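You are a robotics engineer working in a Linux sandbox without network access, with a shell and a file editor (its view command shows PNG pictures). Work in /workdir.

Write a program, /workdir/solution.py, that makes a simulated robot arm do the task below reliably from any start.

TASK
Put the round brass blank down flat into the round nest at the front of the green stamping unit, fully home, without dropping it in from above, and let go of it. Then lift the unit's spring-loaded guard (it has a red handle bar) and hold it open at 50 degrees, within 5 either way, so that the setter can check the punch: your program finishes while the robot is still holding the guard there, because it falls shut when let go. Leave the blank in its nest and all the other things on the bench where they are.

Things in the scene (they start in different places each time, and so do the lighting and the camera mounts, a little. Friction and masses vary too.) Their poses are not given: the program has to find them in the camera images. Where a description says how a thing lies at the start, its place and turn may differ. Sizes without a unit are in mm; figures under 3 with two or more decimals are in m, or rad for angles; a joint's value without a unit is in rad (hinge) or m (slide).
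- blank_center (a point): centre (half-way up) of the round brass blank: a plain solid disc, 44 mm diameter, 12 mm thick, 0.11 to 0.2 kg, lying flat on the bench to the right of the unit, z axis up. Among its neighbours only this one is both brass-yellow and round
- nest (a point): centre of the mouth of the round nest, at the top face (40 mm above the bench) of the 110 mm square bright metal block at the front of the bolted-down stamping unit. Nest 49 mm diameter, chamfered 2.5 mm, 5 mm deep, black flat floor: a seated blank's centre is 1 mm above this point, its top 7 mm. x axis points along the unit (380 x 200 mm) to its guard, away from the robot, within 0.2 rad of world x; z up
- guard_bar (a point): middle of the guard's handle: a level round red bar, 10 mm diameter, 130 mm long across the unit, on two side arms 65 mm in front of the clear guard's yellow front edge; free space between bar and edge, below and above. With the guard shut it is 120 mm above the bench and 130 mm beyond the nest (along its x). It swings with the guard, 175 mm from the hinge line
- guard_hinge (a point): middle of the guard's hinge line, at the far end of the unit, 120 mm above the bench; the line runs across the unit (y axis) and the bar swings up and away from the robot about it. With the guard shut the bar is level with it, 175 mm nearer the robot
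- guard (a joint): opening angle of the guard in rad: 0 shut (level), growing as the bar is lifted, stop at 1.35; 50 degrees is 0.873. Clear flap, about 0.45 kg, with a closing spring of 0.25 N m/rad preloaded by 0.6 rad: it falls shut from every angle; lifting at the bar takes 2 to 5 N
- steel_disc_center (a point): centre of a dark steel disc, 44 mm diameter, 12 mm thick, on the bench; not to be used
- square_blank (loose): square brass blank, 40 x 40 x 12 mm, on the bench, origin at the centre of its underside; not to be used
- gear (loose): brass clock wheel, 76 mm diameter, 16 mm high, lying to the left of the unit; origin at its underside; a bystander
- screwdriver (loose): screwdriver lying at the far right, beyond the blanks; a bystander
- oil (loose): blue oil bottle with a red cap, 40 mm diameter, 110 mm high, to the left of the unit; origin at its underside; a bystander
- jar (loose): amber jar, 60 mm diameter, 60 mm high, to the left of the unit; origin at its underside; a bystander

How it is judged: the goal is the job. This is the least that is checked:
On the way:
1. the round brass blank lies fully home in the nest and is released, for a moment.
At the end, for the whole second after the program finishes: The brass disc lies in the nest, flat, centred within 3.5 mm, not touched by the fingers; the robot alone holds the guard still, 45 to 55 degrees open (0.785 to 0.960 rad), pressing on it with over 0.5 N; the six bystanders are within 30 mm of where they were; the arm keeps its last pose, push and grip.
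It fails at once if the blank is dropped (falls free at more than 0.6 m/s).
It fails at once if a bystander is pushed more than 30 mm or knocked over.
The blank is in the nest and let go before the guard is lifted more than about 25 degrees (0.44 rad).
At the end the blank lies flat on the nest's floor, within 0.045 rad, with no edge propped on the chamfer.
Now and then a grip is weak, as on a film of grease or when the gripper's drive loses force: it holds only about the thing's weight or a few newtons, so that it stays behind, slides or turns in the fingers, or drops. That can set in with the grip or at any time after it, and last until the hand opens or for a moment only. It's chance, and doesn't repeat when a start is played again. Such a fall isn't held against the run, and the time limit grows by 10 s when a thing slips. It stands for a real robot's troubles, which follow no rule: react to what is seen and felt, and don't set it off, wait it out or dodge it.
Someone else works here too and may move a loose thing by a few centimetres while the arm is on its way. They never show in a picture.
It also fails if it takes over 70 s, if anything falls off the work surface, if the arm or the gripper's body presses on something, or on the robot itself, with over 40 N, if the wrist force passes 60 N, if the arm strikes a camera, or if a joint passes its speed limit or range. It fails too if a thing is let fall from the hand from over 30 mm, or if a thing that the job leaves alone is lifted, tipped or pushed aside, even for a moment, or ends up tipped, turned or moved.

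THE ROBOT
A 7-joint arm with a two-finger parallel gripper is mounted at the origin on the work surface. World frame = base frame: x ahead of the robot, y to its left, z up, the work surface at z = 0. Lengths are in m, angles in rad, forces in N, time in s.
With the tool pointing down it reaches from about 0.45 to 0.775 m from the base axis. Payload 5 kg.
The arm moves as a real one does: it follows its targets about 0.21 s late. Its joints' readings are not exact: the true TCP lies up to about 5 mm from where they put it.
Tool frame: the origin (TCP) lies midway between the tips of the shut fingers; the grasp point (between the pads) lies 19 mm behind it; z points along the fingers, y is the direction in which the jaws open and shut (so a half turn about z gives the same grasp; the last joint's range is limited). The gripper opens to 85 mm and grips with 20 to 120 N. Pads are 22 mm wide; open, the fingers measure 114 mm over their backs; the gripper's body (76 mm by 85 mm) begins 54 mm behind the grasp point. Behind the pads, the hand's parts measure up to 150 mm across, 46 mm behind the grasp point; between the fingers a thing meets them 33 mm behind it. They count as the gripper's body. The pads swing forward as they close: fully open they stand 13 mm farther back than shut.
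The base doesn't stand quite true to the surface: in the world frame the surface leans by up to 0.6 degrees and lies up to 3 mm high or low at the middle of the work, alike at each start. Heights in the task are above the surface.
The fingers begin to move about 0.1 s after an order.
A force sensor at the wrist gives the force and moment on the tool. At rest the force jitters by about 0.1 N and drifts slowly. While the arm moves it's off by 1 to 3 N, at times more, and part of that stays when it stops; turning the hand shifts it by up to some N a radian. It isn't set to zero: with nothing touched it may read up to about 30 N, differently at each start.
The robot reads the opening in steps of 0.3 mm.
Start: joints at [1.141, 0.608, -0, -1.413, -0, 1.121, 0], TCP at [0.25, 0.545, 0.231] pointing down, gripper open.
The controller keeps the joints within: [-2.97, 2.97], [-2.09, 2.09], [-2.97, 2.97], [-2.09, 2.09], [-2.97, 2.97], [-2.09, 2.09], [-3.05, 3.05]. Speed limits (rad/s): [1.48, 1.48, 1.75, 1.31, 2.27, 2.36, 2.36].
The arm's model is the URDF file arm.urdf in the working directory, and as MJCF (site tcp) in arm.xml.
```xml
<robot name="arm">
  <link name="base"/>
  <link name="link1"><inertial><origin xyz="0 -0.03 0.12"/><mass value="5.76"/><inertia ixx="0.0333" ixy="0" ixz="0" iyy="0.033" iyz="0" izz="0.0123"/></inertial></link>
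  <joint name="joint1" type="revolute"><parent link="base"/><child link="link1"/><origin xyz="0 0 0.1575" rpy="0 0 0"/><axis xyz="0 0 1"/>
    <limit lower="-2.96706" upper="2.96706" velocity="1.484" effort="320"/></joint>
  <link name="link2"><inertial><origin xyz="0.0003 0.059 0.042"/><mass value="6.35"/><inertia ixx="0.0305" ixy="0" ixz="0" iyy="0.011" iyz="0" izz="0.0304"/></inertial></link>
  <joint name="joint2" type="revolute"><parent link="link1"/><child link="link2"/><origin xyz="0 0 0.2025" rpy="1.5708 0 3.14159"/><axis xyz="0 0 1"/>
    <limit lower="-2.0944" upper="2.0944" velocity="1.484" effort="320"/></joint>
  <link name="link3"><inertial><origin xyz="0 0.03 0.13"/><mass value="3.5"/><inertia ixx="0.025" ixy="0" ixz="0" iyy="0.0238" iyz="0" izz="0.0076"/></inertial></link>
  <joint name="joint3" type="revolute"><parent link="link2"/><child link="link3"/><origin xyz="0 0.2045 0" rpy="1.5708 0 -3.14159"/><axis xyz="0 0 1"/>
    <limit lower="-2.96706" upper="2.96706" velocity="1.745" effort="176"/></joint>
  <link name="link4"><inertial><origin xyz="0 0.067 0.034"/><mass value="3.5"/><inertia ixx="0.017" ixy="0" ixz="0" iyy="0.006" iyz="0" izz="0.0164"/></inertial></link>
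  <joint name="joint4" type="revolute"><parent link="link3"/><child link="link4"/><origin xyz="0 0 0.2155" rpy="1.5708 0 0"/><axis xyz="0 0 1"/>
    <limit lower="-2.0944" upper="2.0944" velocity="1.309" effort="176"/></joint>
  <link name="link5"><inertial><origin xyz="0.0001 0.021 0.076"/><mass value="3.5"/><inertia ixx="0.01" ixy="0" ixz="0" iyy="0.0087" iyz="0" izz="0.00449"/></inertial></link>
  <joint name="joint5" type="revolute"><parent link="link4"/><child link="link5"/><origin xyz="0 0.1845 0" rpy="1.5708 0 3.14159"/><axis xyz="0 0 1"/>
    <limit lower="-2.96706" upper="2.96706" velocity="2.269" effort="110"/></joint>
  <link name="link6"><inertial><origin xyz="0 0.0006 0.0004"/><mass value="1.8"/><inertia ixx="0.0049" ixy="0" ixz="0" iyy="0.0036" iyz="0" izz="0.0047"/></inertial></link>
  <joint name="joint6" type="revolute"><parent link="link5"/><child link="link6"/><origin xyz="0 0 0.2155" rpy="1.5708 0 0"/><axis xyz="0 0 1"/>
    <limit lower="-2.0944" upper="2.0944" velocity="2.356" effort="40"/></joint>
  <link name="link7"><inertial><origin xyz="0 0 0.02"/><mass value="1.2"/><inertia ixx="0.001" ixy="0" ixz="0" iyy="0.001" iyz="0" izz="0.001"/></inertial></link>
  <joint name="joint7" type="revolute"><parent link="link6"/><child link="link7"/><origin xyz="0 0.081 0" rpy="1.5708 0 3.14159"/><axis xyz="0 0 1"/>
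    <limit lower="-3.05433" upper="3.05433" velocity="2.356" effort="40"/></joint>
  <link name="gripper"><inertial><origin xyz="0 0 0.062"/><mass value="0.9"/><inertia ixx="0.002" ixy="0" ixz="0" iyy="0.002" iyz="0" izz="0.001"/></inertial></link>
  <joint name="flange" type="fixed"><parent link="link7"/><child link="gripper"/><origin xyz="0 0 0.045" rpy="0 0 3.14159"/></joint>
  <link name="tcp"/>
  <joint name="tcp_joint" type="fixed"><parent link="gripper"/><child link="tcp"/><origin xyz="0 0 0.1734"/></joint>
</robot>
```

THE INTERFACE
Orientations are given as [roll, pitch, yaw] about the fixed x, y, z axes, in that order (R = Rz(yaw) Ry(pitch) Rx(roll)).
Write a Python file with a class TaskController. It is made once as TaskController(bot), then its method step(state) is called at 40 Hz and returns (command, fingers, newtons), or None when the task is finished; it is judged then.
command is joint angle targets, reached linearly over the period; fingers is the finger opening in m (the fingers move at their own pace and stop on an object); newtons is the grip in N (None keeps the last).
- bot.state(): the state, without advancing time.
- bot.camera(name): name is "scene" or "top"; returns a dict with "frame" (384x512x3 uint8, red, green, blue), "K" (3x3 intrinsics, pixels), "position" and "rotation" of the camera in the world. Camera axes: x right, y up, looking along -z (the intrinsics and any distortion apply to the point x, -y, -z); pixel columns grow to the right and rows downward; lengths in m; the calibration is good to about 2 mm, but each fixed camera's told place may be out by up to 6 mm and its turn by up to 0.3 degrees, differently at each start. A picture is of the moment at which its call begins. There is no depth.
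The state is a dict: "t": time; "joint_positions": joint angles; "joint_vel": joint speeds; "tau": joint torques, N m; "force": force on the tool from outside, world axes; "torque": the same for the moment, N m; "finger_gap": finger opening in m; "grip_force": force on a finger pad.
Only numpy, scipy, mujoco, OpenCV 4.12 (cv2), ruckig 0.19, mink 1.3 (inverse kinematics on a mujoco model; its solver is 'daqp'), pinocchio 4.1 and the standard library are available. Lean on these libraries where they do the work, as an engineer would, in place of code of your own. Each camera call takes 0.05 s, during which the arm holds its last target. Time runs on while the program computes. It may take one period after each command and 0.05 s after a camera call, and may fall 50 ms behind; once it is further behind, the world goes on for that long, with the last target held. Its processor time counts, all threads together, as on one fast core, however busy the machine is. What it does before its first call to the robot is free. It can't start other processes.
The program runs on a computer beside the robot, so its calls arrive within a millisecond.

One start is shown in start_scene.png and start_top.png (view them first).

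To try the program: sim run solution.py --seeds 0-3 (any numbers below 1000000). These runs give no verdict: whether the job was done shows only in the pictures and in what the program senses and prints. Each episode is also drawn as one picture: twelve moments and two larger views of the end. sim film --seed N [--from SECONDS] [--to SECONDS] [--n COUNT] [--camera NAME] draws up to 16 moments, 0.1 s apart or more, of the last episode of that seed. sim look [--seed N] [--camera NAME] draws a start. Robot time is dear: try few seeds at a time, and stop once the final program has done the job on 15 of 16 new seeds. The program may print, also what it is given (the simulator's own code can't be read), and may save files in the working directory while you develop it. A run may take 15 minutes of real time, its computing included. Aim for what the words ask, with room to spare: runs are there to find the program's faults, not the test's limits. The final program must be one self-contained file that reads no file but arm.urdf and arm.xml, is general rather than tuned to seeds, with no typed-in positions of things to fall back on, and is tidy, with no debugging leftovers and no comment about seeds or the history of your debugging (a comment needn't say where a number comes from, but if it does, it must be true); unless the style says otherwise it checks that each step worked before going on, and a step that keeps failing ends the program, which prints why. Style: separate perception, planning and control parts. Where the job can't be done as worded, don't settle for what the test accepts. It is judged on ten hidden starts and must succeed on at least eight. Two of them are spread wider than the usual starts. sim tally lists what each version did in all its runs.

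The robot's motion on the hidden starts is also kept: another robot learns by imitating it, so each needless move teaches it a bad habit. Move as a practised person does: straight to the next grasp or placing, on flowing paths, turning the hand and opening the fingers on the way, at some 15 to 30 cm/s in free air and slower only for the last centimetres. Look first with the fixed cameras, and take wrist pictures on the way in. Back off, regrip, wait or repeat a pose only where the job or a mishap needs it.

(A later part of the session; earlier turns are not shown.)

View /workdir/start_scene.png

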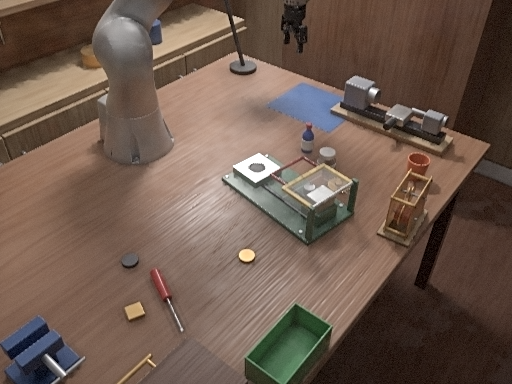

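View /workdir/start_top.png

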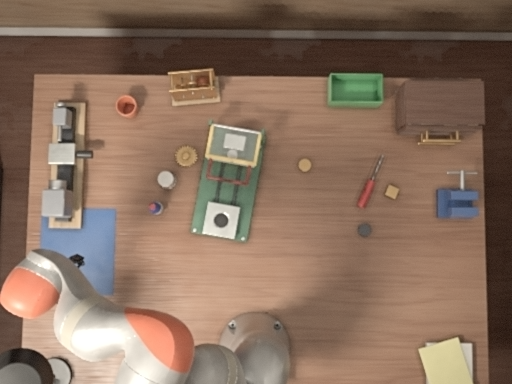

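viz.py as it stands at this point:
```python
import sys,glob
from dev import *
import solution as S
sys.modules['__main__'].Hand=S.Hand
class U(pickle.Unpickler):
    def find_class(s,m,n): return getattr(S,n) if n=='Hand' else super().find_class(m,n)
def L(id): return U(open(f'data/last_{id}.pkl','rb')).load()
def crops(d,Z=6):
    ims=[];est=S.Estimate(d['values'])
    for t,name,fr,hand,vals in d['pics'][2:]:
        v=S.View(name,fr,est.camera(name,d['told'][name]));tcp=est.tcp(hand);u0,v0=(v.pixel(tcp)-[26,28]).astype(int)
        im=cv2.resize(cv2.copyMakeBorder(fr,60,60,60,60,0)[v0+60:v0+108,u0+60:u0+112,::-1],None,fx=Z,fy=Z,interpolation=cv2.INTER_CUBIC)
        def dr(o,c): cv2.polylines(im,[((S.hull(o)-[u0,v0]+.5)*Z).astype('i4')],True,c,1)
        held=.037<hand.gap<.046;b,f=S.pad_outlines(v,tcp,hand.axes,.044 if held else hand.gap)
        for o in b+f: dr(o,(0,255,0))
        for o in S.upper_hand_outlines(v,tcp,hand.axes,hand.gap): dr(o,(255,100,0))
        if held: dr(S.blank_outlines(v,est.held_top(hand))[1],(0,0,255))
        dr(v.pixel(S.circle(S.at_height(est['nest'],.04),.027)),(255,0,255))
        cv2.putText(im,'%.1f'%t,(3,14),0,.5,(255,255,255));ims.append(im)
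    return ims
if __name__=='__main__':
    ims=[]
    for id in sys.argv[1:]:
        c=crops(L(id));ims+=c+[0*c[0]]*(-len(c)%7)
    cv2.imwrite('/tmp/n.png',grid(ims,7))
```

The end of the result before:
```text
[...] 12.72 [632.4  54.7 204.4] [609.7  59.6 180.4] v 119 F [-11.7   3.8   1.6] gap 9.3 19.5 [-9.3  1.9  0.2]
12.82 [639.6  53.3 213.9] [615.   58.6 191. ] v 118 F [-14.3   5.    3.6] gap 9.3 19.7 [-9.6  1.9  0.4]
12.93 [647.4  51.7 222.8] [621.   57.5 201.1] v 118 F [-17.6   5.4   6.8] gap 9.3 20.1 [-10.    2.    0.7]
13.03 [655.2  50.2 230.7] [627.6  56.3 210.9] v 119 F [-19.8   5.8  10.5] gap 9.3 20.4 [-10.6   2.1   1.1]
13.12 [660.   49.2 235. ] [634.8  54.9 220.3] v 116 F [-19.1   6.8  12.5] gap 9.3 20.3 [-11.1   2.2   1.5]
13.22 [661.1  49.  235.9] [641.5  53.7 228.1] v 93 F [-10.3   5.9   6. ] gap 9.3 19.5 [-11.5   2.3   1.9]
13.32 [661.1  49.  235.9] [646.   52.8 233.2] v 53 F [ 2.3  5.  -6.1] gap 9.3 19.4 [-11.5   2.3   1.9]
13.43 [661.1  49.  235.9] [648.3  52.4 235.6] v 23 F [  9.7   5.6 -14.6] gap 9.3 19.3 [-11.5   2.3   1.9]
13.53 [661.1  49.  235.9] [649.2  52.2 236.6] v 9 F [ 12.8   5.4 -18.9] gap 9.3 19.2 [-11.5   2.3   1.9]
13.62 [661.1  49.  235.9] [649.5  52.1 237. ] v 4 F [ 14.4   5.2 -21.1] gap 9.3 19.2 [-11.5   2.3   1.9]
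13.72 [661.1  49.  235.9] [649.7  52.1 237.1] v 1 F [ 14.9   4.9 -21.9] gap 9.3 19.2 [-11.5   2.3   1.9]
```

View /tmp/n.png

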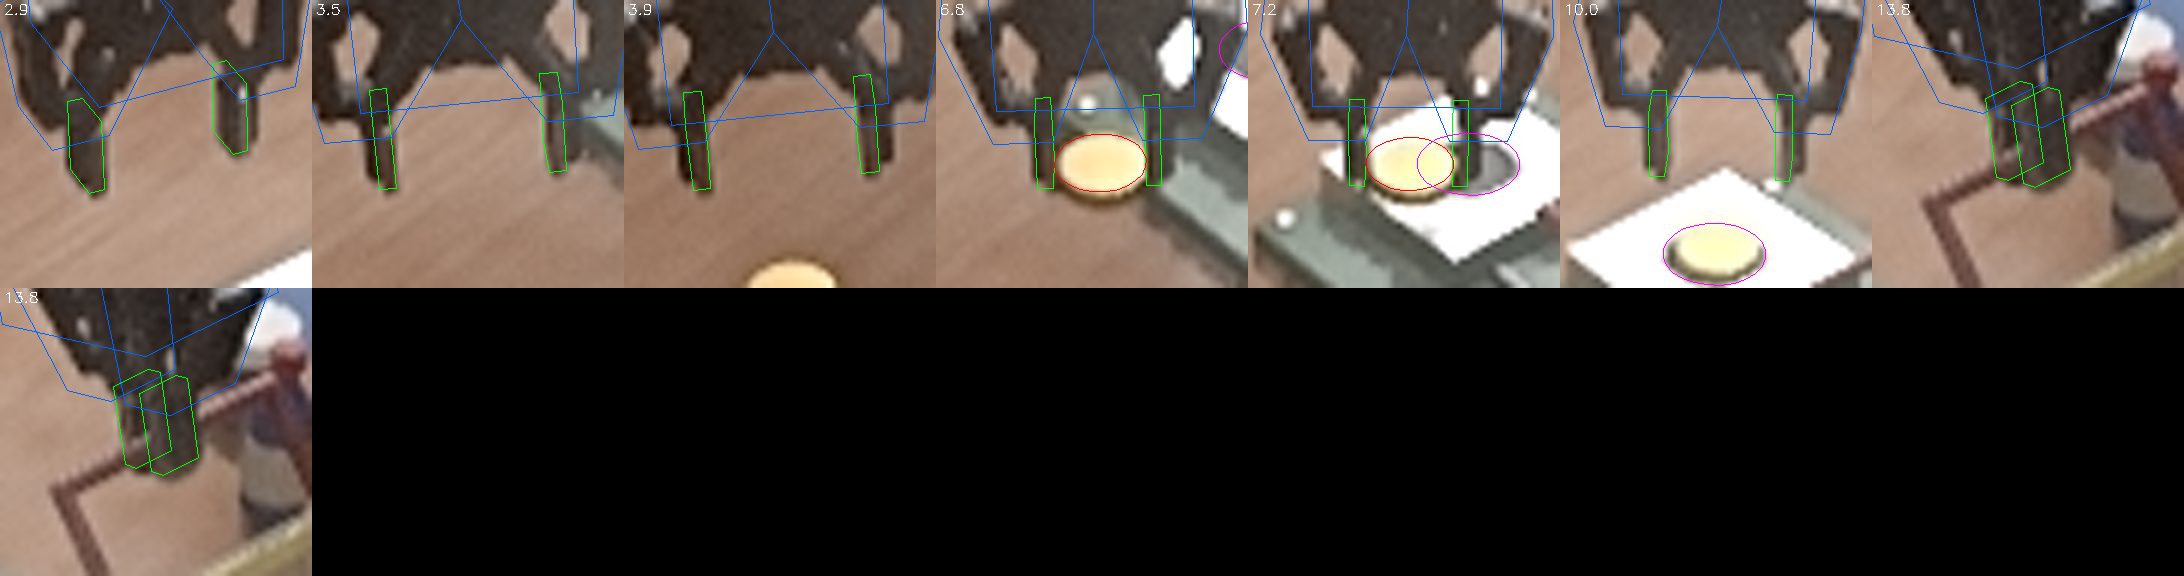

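```bash
cd /workdir; cat > an5.py <<'E'
from viz import *
import mujoco,mink
log,pics=pickle.load(open('data/exp0.pkl','rb'))
m=mujoco.MjModel.from_xml_path('arm.xml');c=mink.Configuration(m);est=S.Belief().best
ims=[];Z=10
for k in(2,3,4,5,8,10,11,18,20,23,24):
    n,tag,st,cam=pics[k]
    c.update(st['joint_positions']);T=c.get_transform_frame_to_world('tcp','site');tcp=T.translation();ax=T.rotation().as_matrix()
    v=S.View(n,cam['frame'],est.camera(n,(cam['K'],cam['position'],Rot.from_euler('xyz',cam['rotation']).as_matrix())))
    u0,v0=(v.pixel(tcp)-[25,36]).astype(int)
    im=cv2.resize(cv2.copyMakeBorder(cam['frame'],60,60,60,60,0)[v0+60:v0+108,u0+60:u0+110,::-1],None,fx=Z,fy=Z,interpolation=cv2.INTER_CUBIC)
    im=(255*(im/255)**.7).astype('u1')
    def dr(o,c): cv2.polylines(im,[((S.hull(o)-[u0,v0]+.5)*Z).astype('i4')],True,c,1)
    b,f=S.pad_outlines(v,tcp,ax,st['finger_gap'])
    for o in b+f: dr(o,(0,255,0))
    ims.append(im)
cv2.imwrite('/tmp/n.png',grid(ims,4))
E
python an5.py
```

View /tmp/n.png

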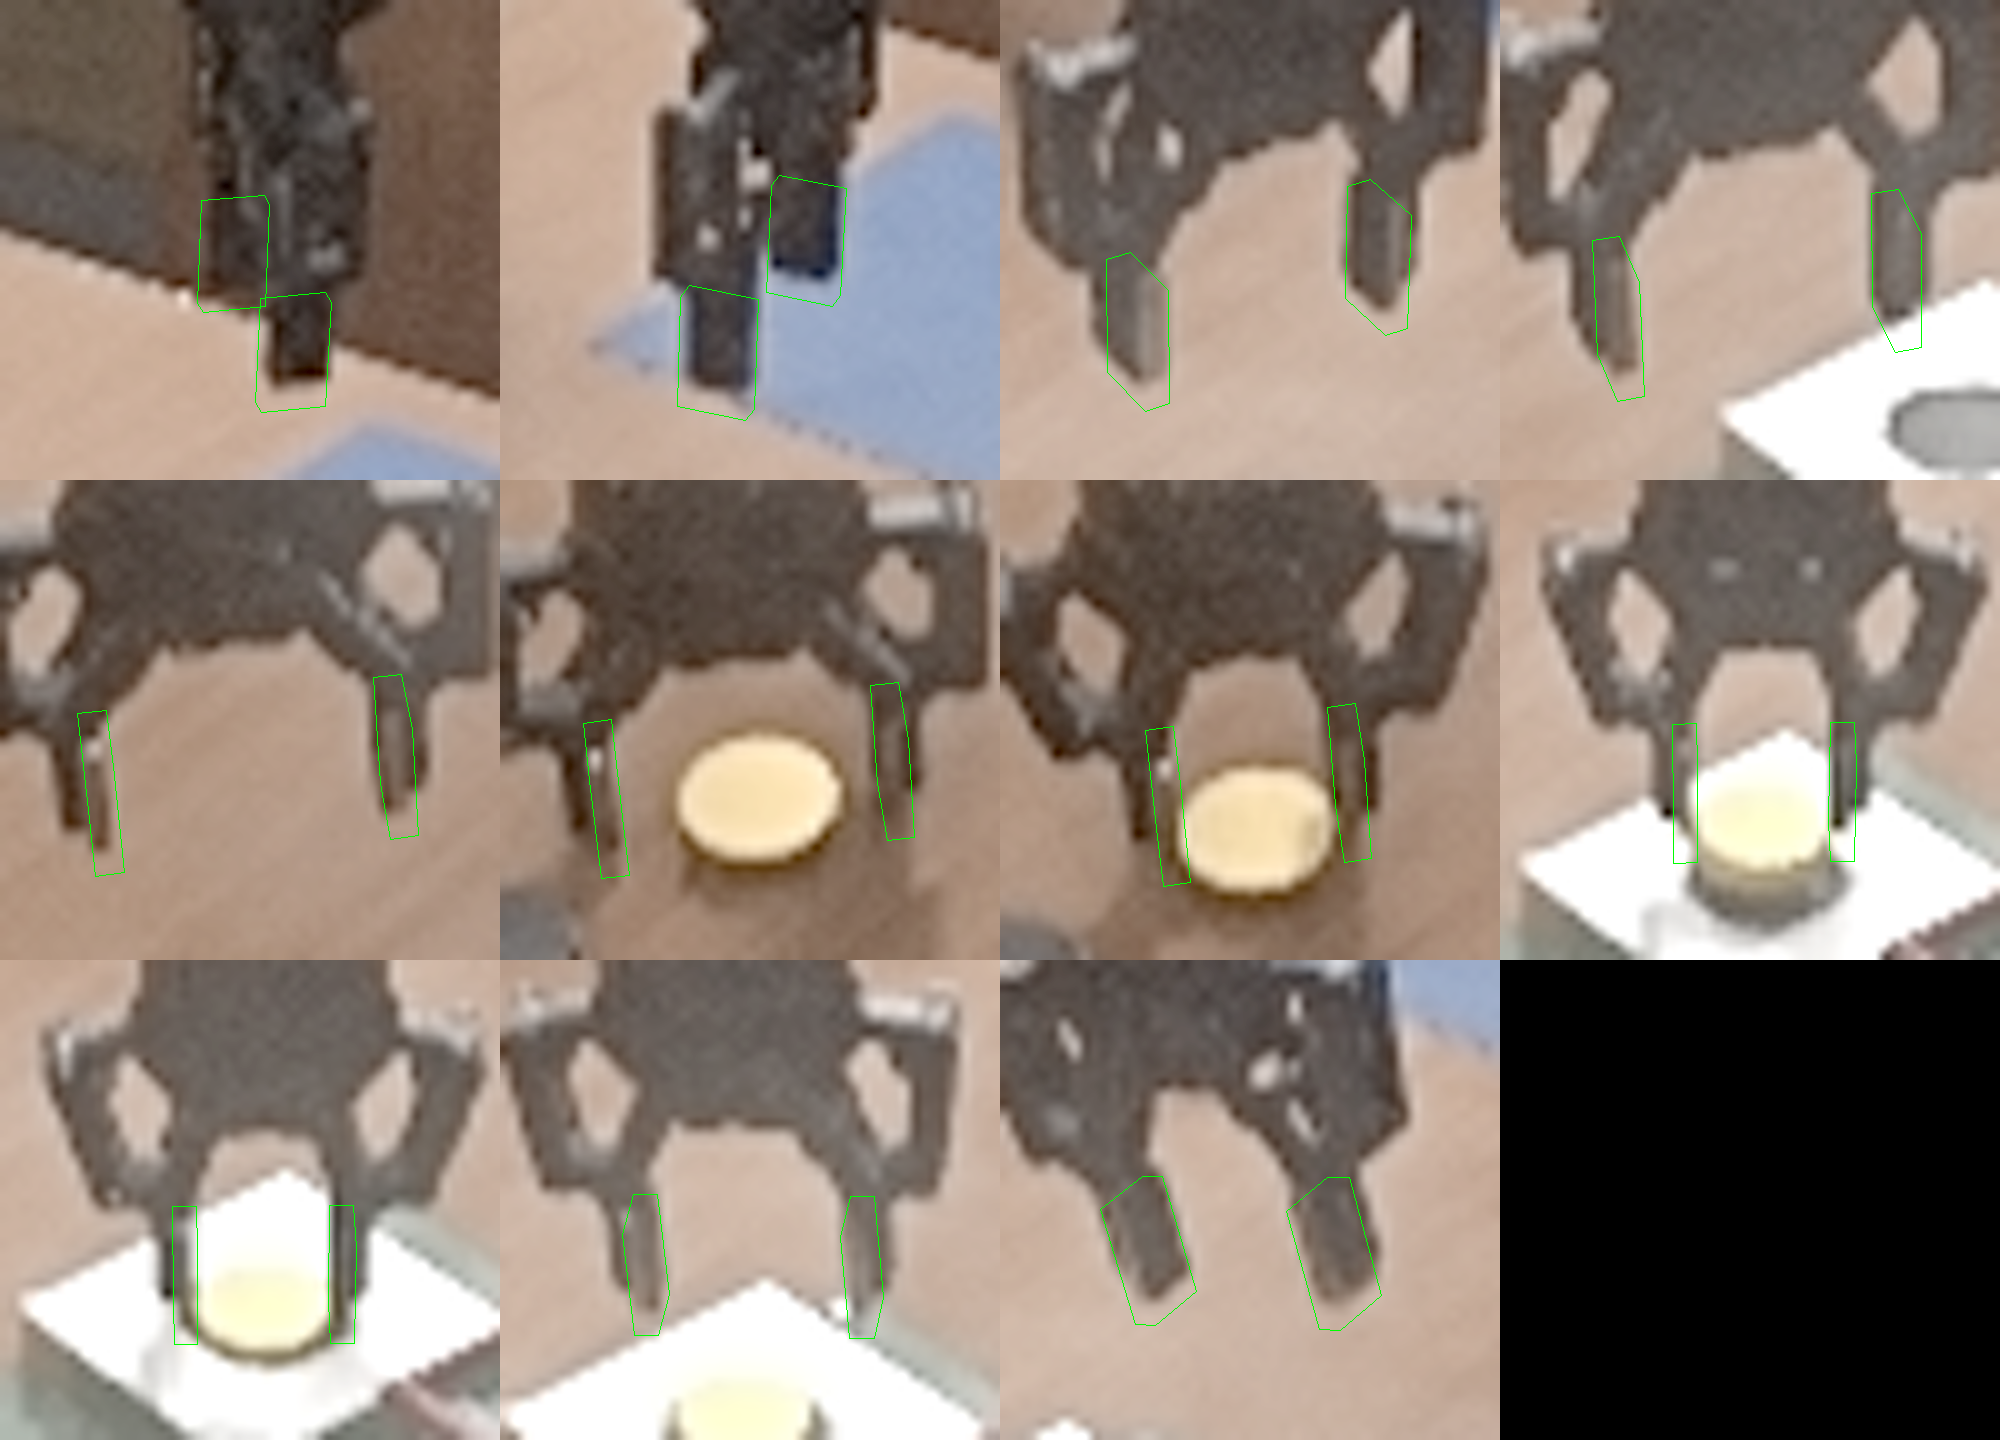

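```bash
cd /workdir; cat > an6.py <<'E'
from viz import *
np.set_printoptions(precision=4,suppress=True,linewidth=200)
def w(T,a,b): 
    X=np.array([np.r_[l['force'],l['torque']] for l in T if a<l['t']<b]);return X.mean(0)
def off(D): return D, np.array([-D[4],D[3]])/D[2]*1e3
T=pickle.load(open('data/exp0.pkl','rb'))[0];print(off(w(T,12.6,13.8)-w(T,14.7,15.2)))
T=pickle.load(open('data/exp2.pkl','rb'))[0];e=T[-1]['t'];print(off(w(T,e-2.1,e-1.1)-w(T,e-.4,e)))
T=L(375495)['ticks'];print(off(w(T,8,9.05)-w(T,9.29,9.5)))
f=w(T,8.7,9.05)
for l in T:
    if 9.1<l['t']<9.25:
        D=np.r_[l['force'],l['torque']]-f;print(D,np.array([-(D[4]+.178*D[0]),D[3]-.178*D[1]])/D[2]*1e3)
f=w(T,11.3,11.44)
for l in T:
    if 11.4<l['t']<12.5:
        D=np.r_[l['force'],l['torque']]-f;print('%.3f'%l['t'],D,l['finger_gap'],l['tcp'],np.linalg.norm(D[3:])/np.linalg.norm(D[:3]))
E
python an6.py
```

```text
(array([ 0.1547, -0.104 , -1.7   ,  0.0013, -0.0012, -0.0041]), array([-0.6837, -0.762 ]))
(array([ 0.0915,  0.0745, -1.6022,  0.0059,  0.0048, -0.0018]), array([ 2.9711, -3.6697]))
(array([ 0.0352,  0.0231, -1.6669, -0.0073, -0.0123, -0.0011]), array([-7.3511,  4.3855]))
[-0.8216 -0.4191  5.2662 -0.013   0.1323  0.0079] [ 2.6478 11.7008]
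[-2.352  -0.7455 12.9507 -0.0322  0.491   0.0148] [-5.5892  7.7591]
[-3.6398 -0.9975 18.9468 -0.0767  0.779   0.0225] [-6.9228  5.3228]
[-3.8756 -1.0383 19.2563 -0.0816  0.8451  0.0274] [-8.0597  5.3593]
[-3.5253 -1.0498 15.797  -0.0717  0.7299  0.0238] [-6.4854  7.2917]
11.425 [ 0.2583 -0.0986 -0.2451 -0.0048 -0.0013  0.0037] 0.034056 [0.5991 0.0613 0.103 ] 0.016755256554124735
11.450 [ 0.0547  0.1946 -0.0569 -0.0085 -0.0049 -0.0002] 0.030272 [0.5992 0.0613 0.1028] 0.046889926894705114
11.475 [ 0.2137  0.2179 -0.2472  0.0025  0.0063 -0.0048] 0.026832 [0.5993 0.0612 0.1025] 0.02114977507884165
11.500 [-3.527   2.6947  3.1863  0.5291  1.7073  0.0357] 0.023048000000000003 [0.5994 0.0612 0.1024] 0.32720084100045344
11.525 [-38.1005  13.4635   2.171    2.5382   7.3772   0.1868] 0.019608 [0.5984 0.0613 0.1018] 0.19284309604737193
11.550 [-40.5826  13.6073   3.8187   2.4436   7.5302   0.1569] 0.0172 [0.5972 0.0615 0.1011] 0.18426224014793846
11.575 [-40.4281  12.2923   5.0384   2.2349   7.5135   0.1116] 0.015824 [0.5966 0.0617 0.1006] 0.18422419401414103
11.600 [-40.173   11.9347   5.7991   2.181    7.4705   0.1074] 0.01548 [0.5964 0.0617 0.1004] 0.18396472881854678
11.625 [-39.9194  11.7109   6.4912   2.1573   7.4458   0.0993] 0.01548 [0.5963 0.0617 0.1003] 0.18412548747165705
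11.650 [-39.7017  11.8754   6.6671   2.161    7.4387   0.0966] 0.015136 [0.5963 0.0618 0.1003] 0.18456861427138546
11.675 [-39.8328  11.5603   6.7742   2.1764   7.4258   0.0965] 0.015136 [0.5962 0.0618 0.1002] 0.18414162711124607
11.700 [-39.8439  11.9327   6.8191   2.2214   7.4166   0.1014] 0.014792000000000001 [0.5961 0.0618 0.1002] 0.18370585198907924
11.725 [-39.7226  12.1442   7.1228   2.2565   7.4143   0.1203] 0.014792000000000001 [0.596  0.0619 0.1001] 0.18391881902337456
11.750 [-39.6796  11.9322   7.0246   2.266    7.4204   0.1179] 0.014448 [0.5959 0.0619 0.1   ] 0.18463685441910382
11.775 [-39.7654  12.193    7.086    2.2683   7.4327   0.1163] 0.014104 [0.5957 0.0619 0.1   ] 0.18420541409010469
11.800 [-39.7615  12.3581   6.8515   2.2788   7.4473   0.1266] 0.013760000000000001 [0.5955 0.0619 0.1   ] 0.18458740089518166
11.825 [-39.9206  12.3065   6.485    2.2826   7.4494   0.1187] 0.013072 [0.5953 0.062  0.1   ] 0.18432172455430187
11.850 [-39.8685  12.2389   5.745    2.3023   7.4646   0.133 ] 0.012728 [0.5951 0.062  0.1   ] 0.18558149698298365
11.875 [-39.6848  12.2443   4.1699   2.3418   7.4728   0.1432] 0.012384000000000001 [0.5949 0.062  0.1002] 0.18764925719074194
11.900 [-38.8213  12.3211   2.513    2.3428   7.4612   0.1368] 0.011696 [0.5946 0.0621 0.1004] 0.19167122047939406
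11.925 [-38.2602  12.4313   0.3068   2.4134   7.4464   0.1626] 0.011352000000000001 [0.5944 0.0622 0.1009] 0.19461487931143948
11.950 [-36.8805  12.7933  -3.5267   2.5139   7.4161   0.1885] 0.010664 [0.5941 0.0622 0.1015] 0.19984111916328678
11.975 [-37.4191  12.842   -3.7908   2.5621   7.4405   0.2001] 0.010320000000000001 [0.5938 0.0622 0.1024] 0.19806963431455066
12.000 [-37.6218  12.9035  -3.7559   2.5562   7.4458   0.1923] 0.009632 [0.5936 0.0623 0.1035] 0.19711353830623382
12.025 [-37.9497  12.7392  -3.5319   2.544    7.4134   0.1879] 0.009288000000000001 [0.5934 0.0623 0.1049] 0.19509207047687507
12.050 [-34.6192  12.2501  -3.4269   2.3382   6.7793   0.1723] 0.009288000000000001 [0.5934 0.0623 0.1066] 0.19449214906505732
12.075 [-33.5884  12.2741  -2.6021   2.3126   6.6582   0.1726] 0.009288000000000001 [0.5934 0.0624 0.1086] 0.19663831710538282
12.100 [-32.9177  11.6756  -2.2385   2.2461   6.4474   0.1663] 0.009288000000000001 [0.5935 0.0624 0.1107] 0.19513637829319552
12.125 [-31.5019  11.0574  -1.487    2.1908   6.2711   0.1607] 0.009288000000000001 [0.5936 0.0624 0.113 ] 0.19882829892775336
12.150 [-30.3248  10.98    -1.3401   2.1325   6.0706   0.1637] 0.009288000000000001 [0.5937 0.0623 0.1155] 0.19939520471424513
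12.175 [-29.9379  10.7789  -1.1323   2.0797   5.893    0.1605] 0.009288000000000001 [0.5939 0.0623 0.1181] 0.19633878208261688
12.200 [-28.8876   9.9342   0.258    1.9997   5.6767   0.1552] 0.009288000000000001 [0.5941 0.0623 0.1207] 0.1970801591193654
12.225 [-27.9692   9.772    0.4169   1.873    5.4439   0.132 ] 0.009288000000000001 [0.5943 0.0622 0.1234] 0.19435082113315996
12.250 [-26.6891  10.1642   0.2956   1.7825   5.2042   0.1266] 0.009288000000000001 [0.5946 0.0622 0.1262] 0.19265729739264995
12.275 [-25.7643   9.8056   0.2087   1.7176   4.9791   0.1285] 0.009288000000000001 [0.595  0.0621 0.129 ] 0.19111496001244643
12.300 [-24.519    9.03     0.3355   1.6553   4.73     0.1258] 0.009288000000000001 [0.5954 0.0621 0.1319] 0.19183511321198346
12.325 [-22.9684   8.9853   0.8392   1.5985   4.4665   0.1285] 0.009288000000000001 [0.5958 0.062  0.1348] 0.1923071419012514
12.350 [-21.1136   8.6827   0.6768   1.5415   4.2086   0.1164] 0.009288000000000001 [0.5963 0.0619 0.1377] 0.19630898279937423
12.375 [-20.4326   8.0944   0.385    1.4922   3.9595   0.1238] 0.009288000000000001 [0.5969 0.0618 0.1406] 0.1925842968555538
12.400 [-19.6806   7.98     0.272    1.4396   3.7266   0.132 ] 0.009288000000000001 [0.5975 0.0617 0.1435] 0.18820231459445477
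12.425 [-18.035    8.0226   0.7968   1.3898   3.4759   0.1345] 0.009288000000000001 [0.5981 0.0616 0.1465] 0.18961805286271194
12.450 [-17.3358   7.4049   1.529    1.3589   3.2474   0.1288] 0.009288000000000001 [0.5988 0.0615 0.1494] 0.18625359738322386
12.475 [-15.82     7.5489   1.3771   1.329    3.0325   0.1345] 0.009288000000000001 [0.5996 0.0614 0.1523] 0.1884597262521418
```

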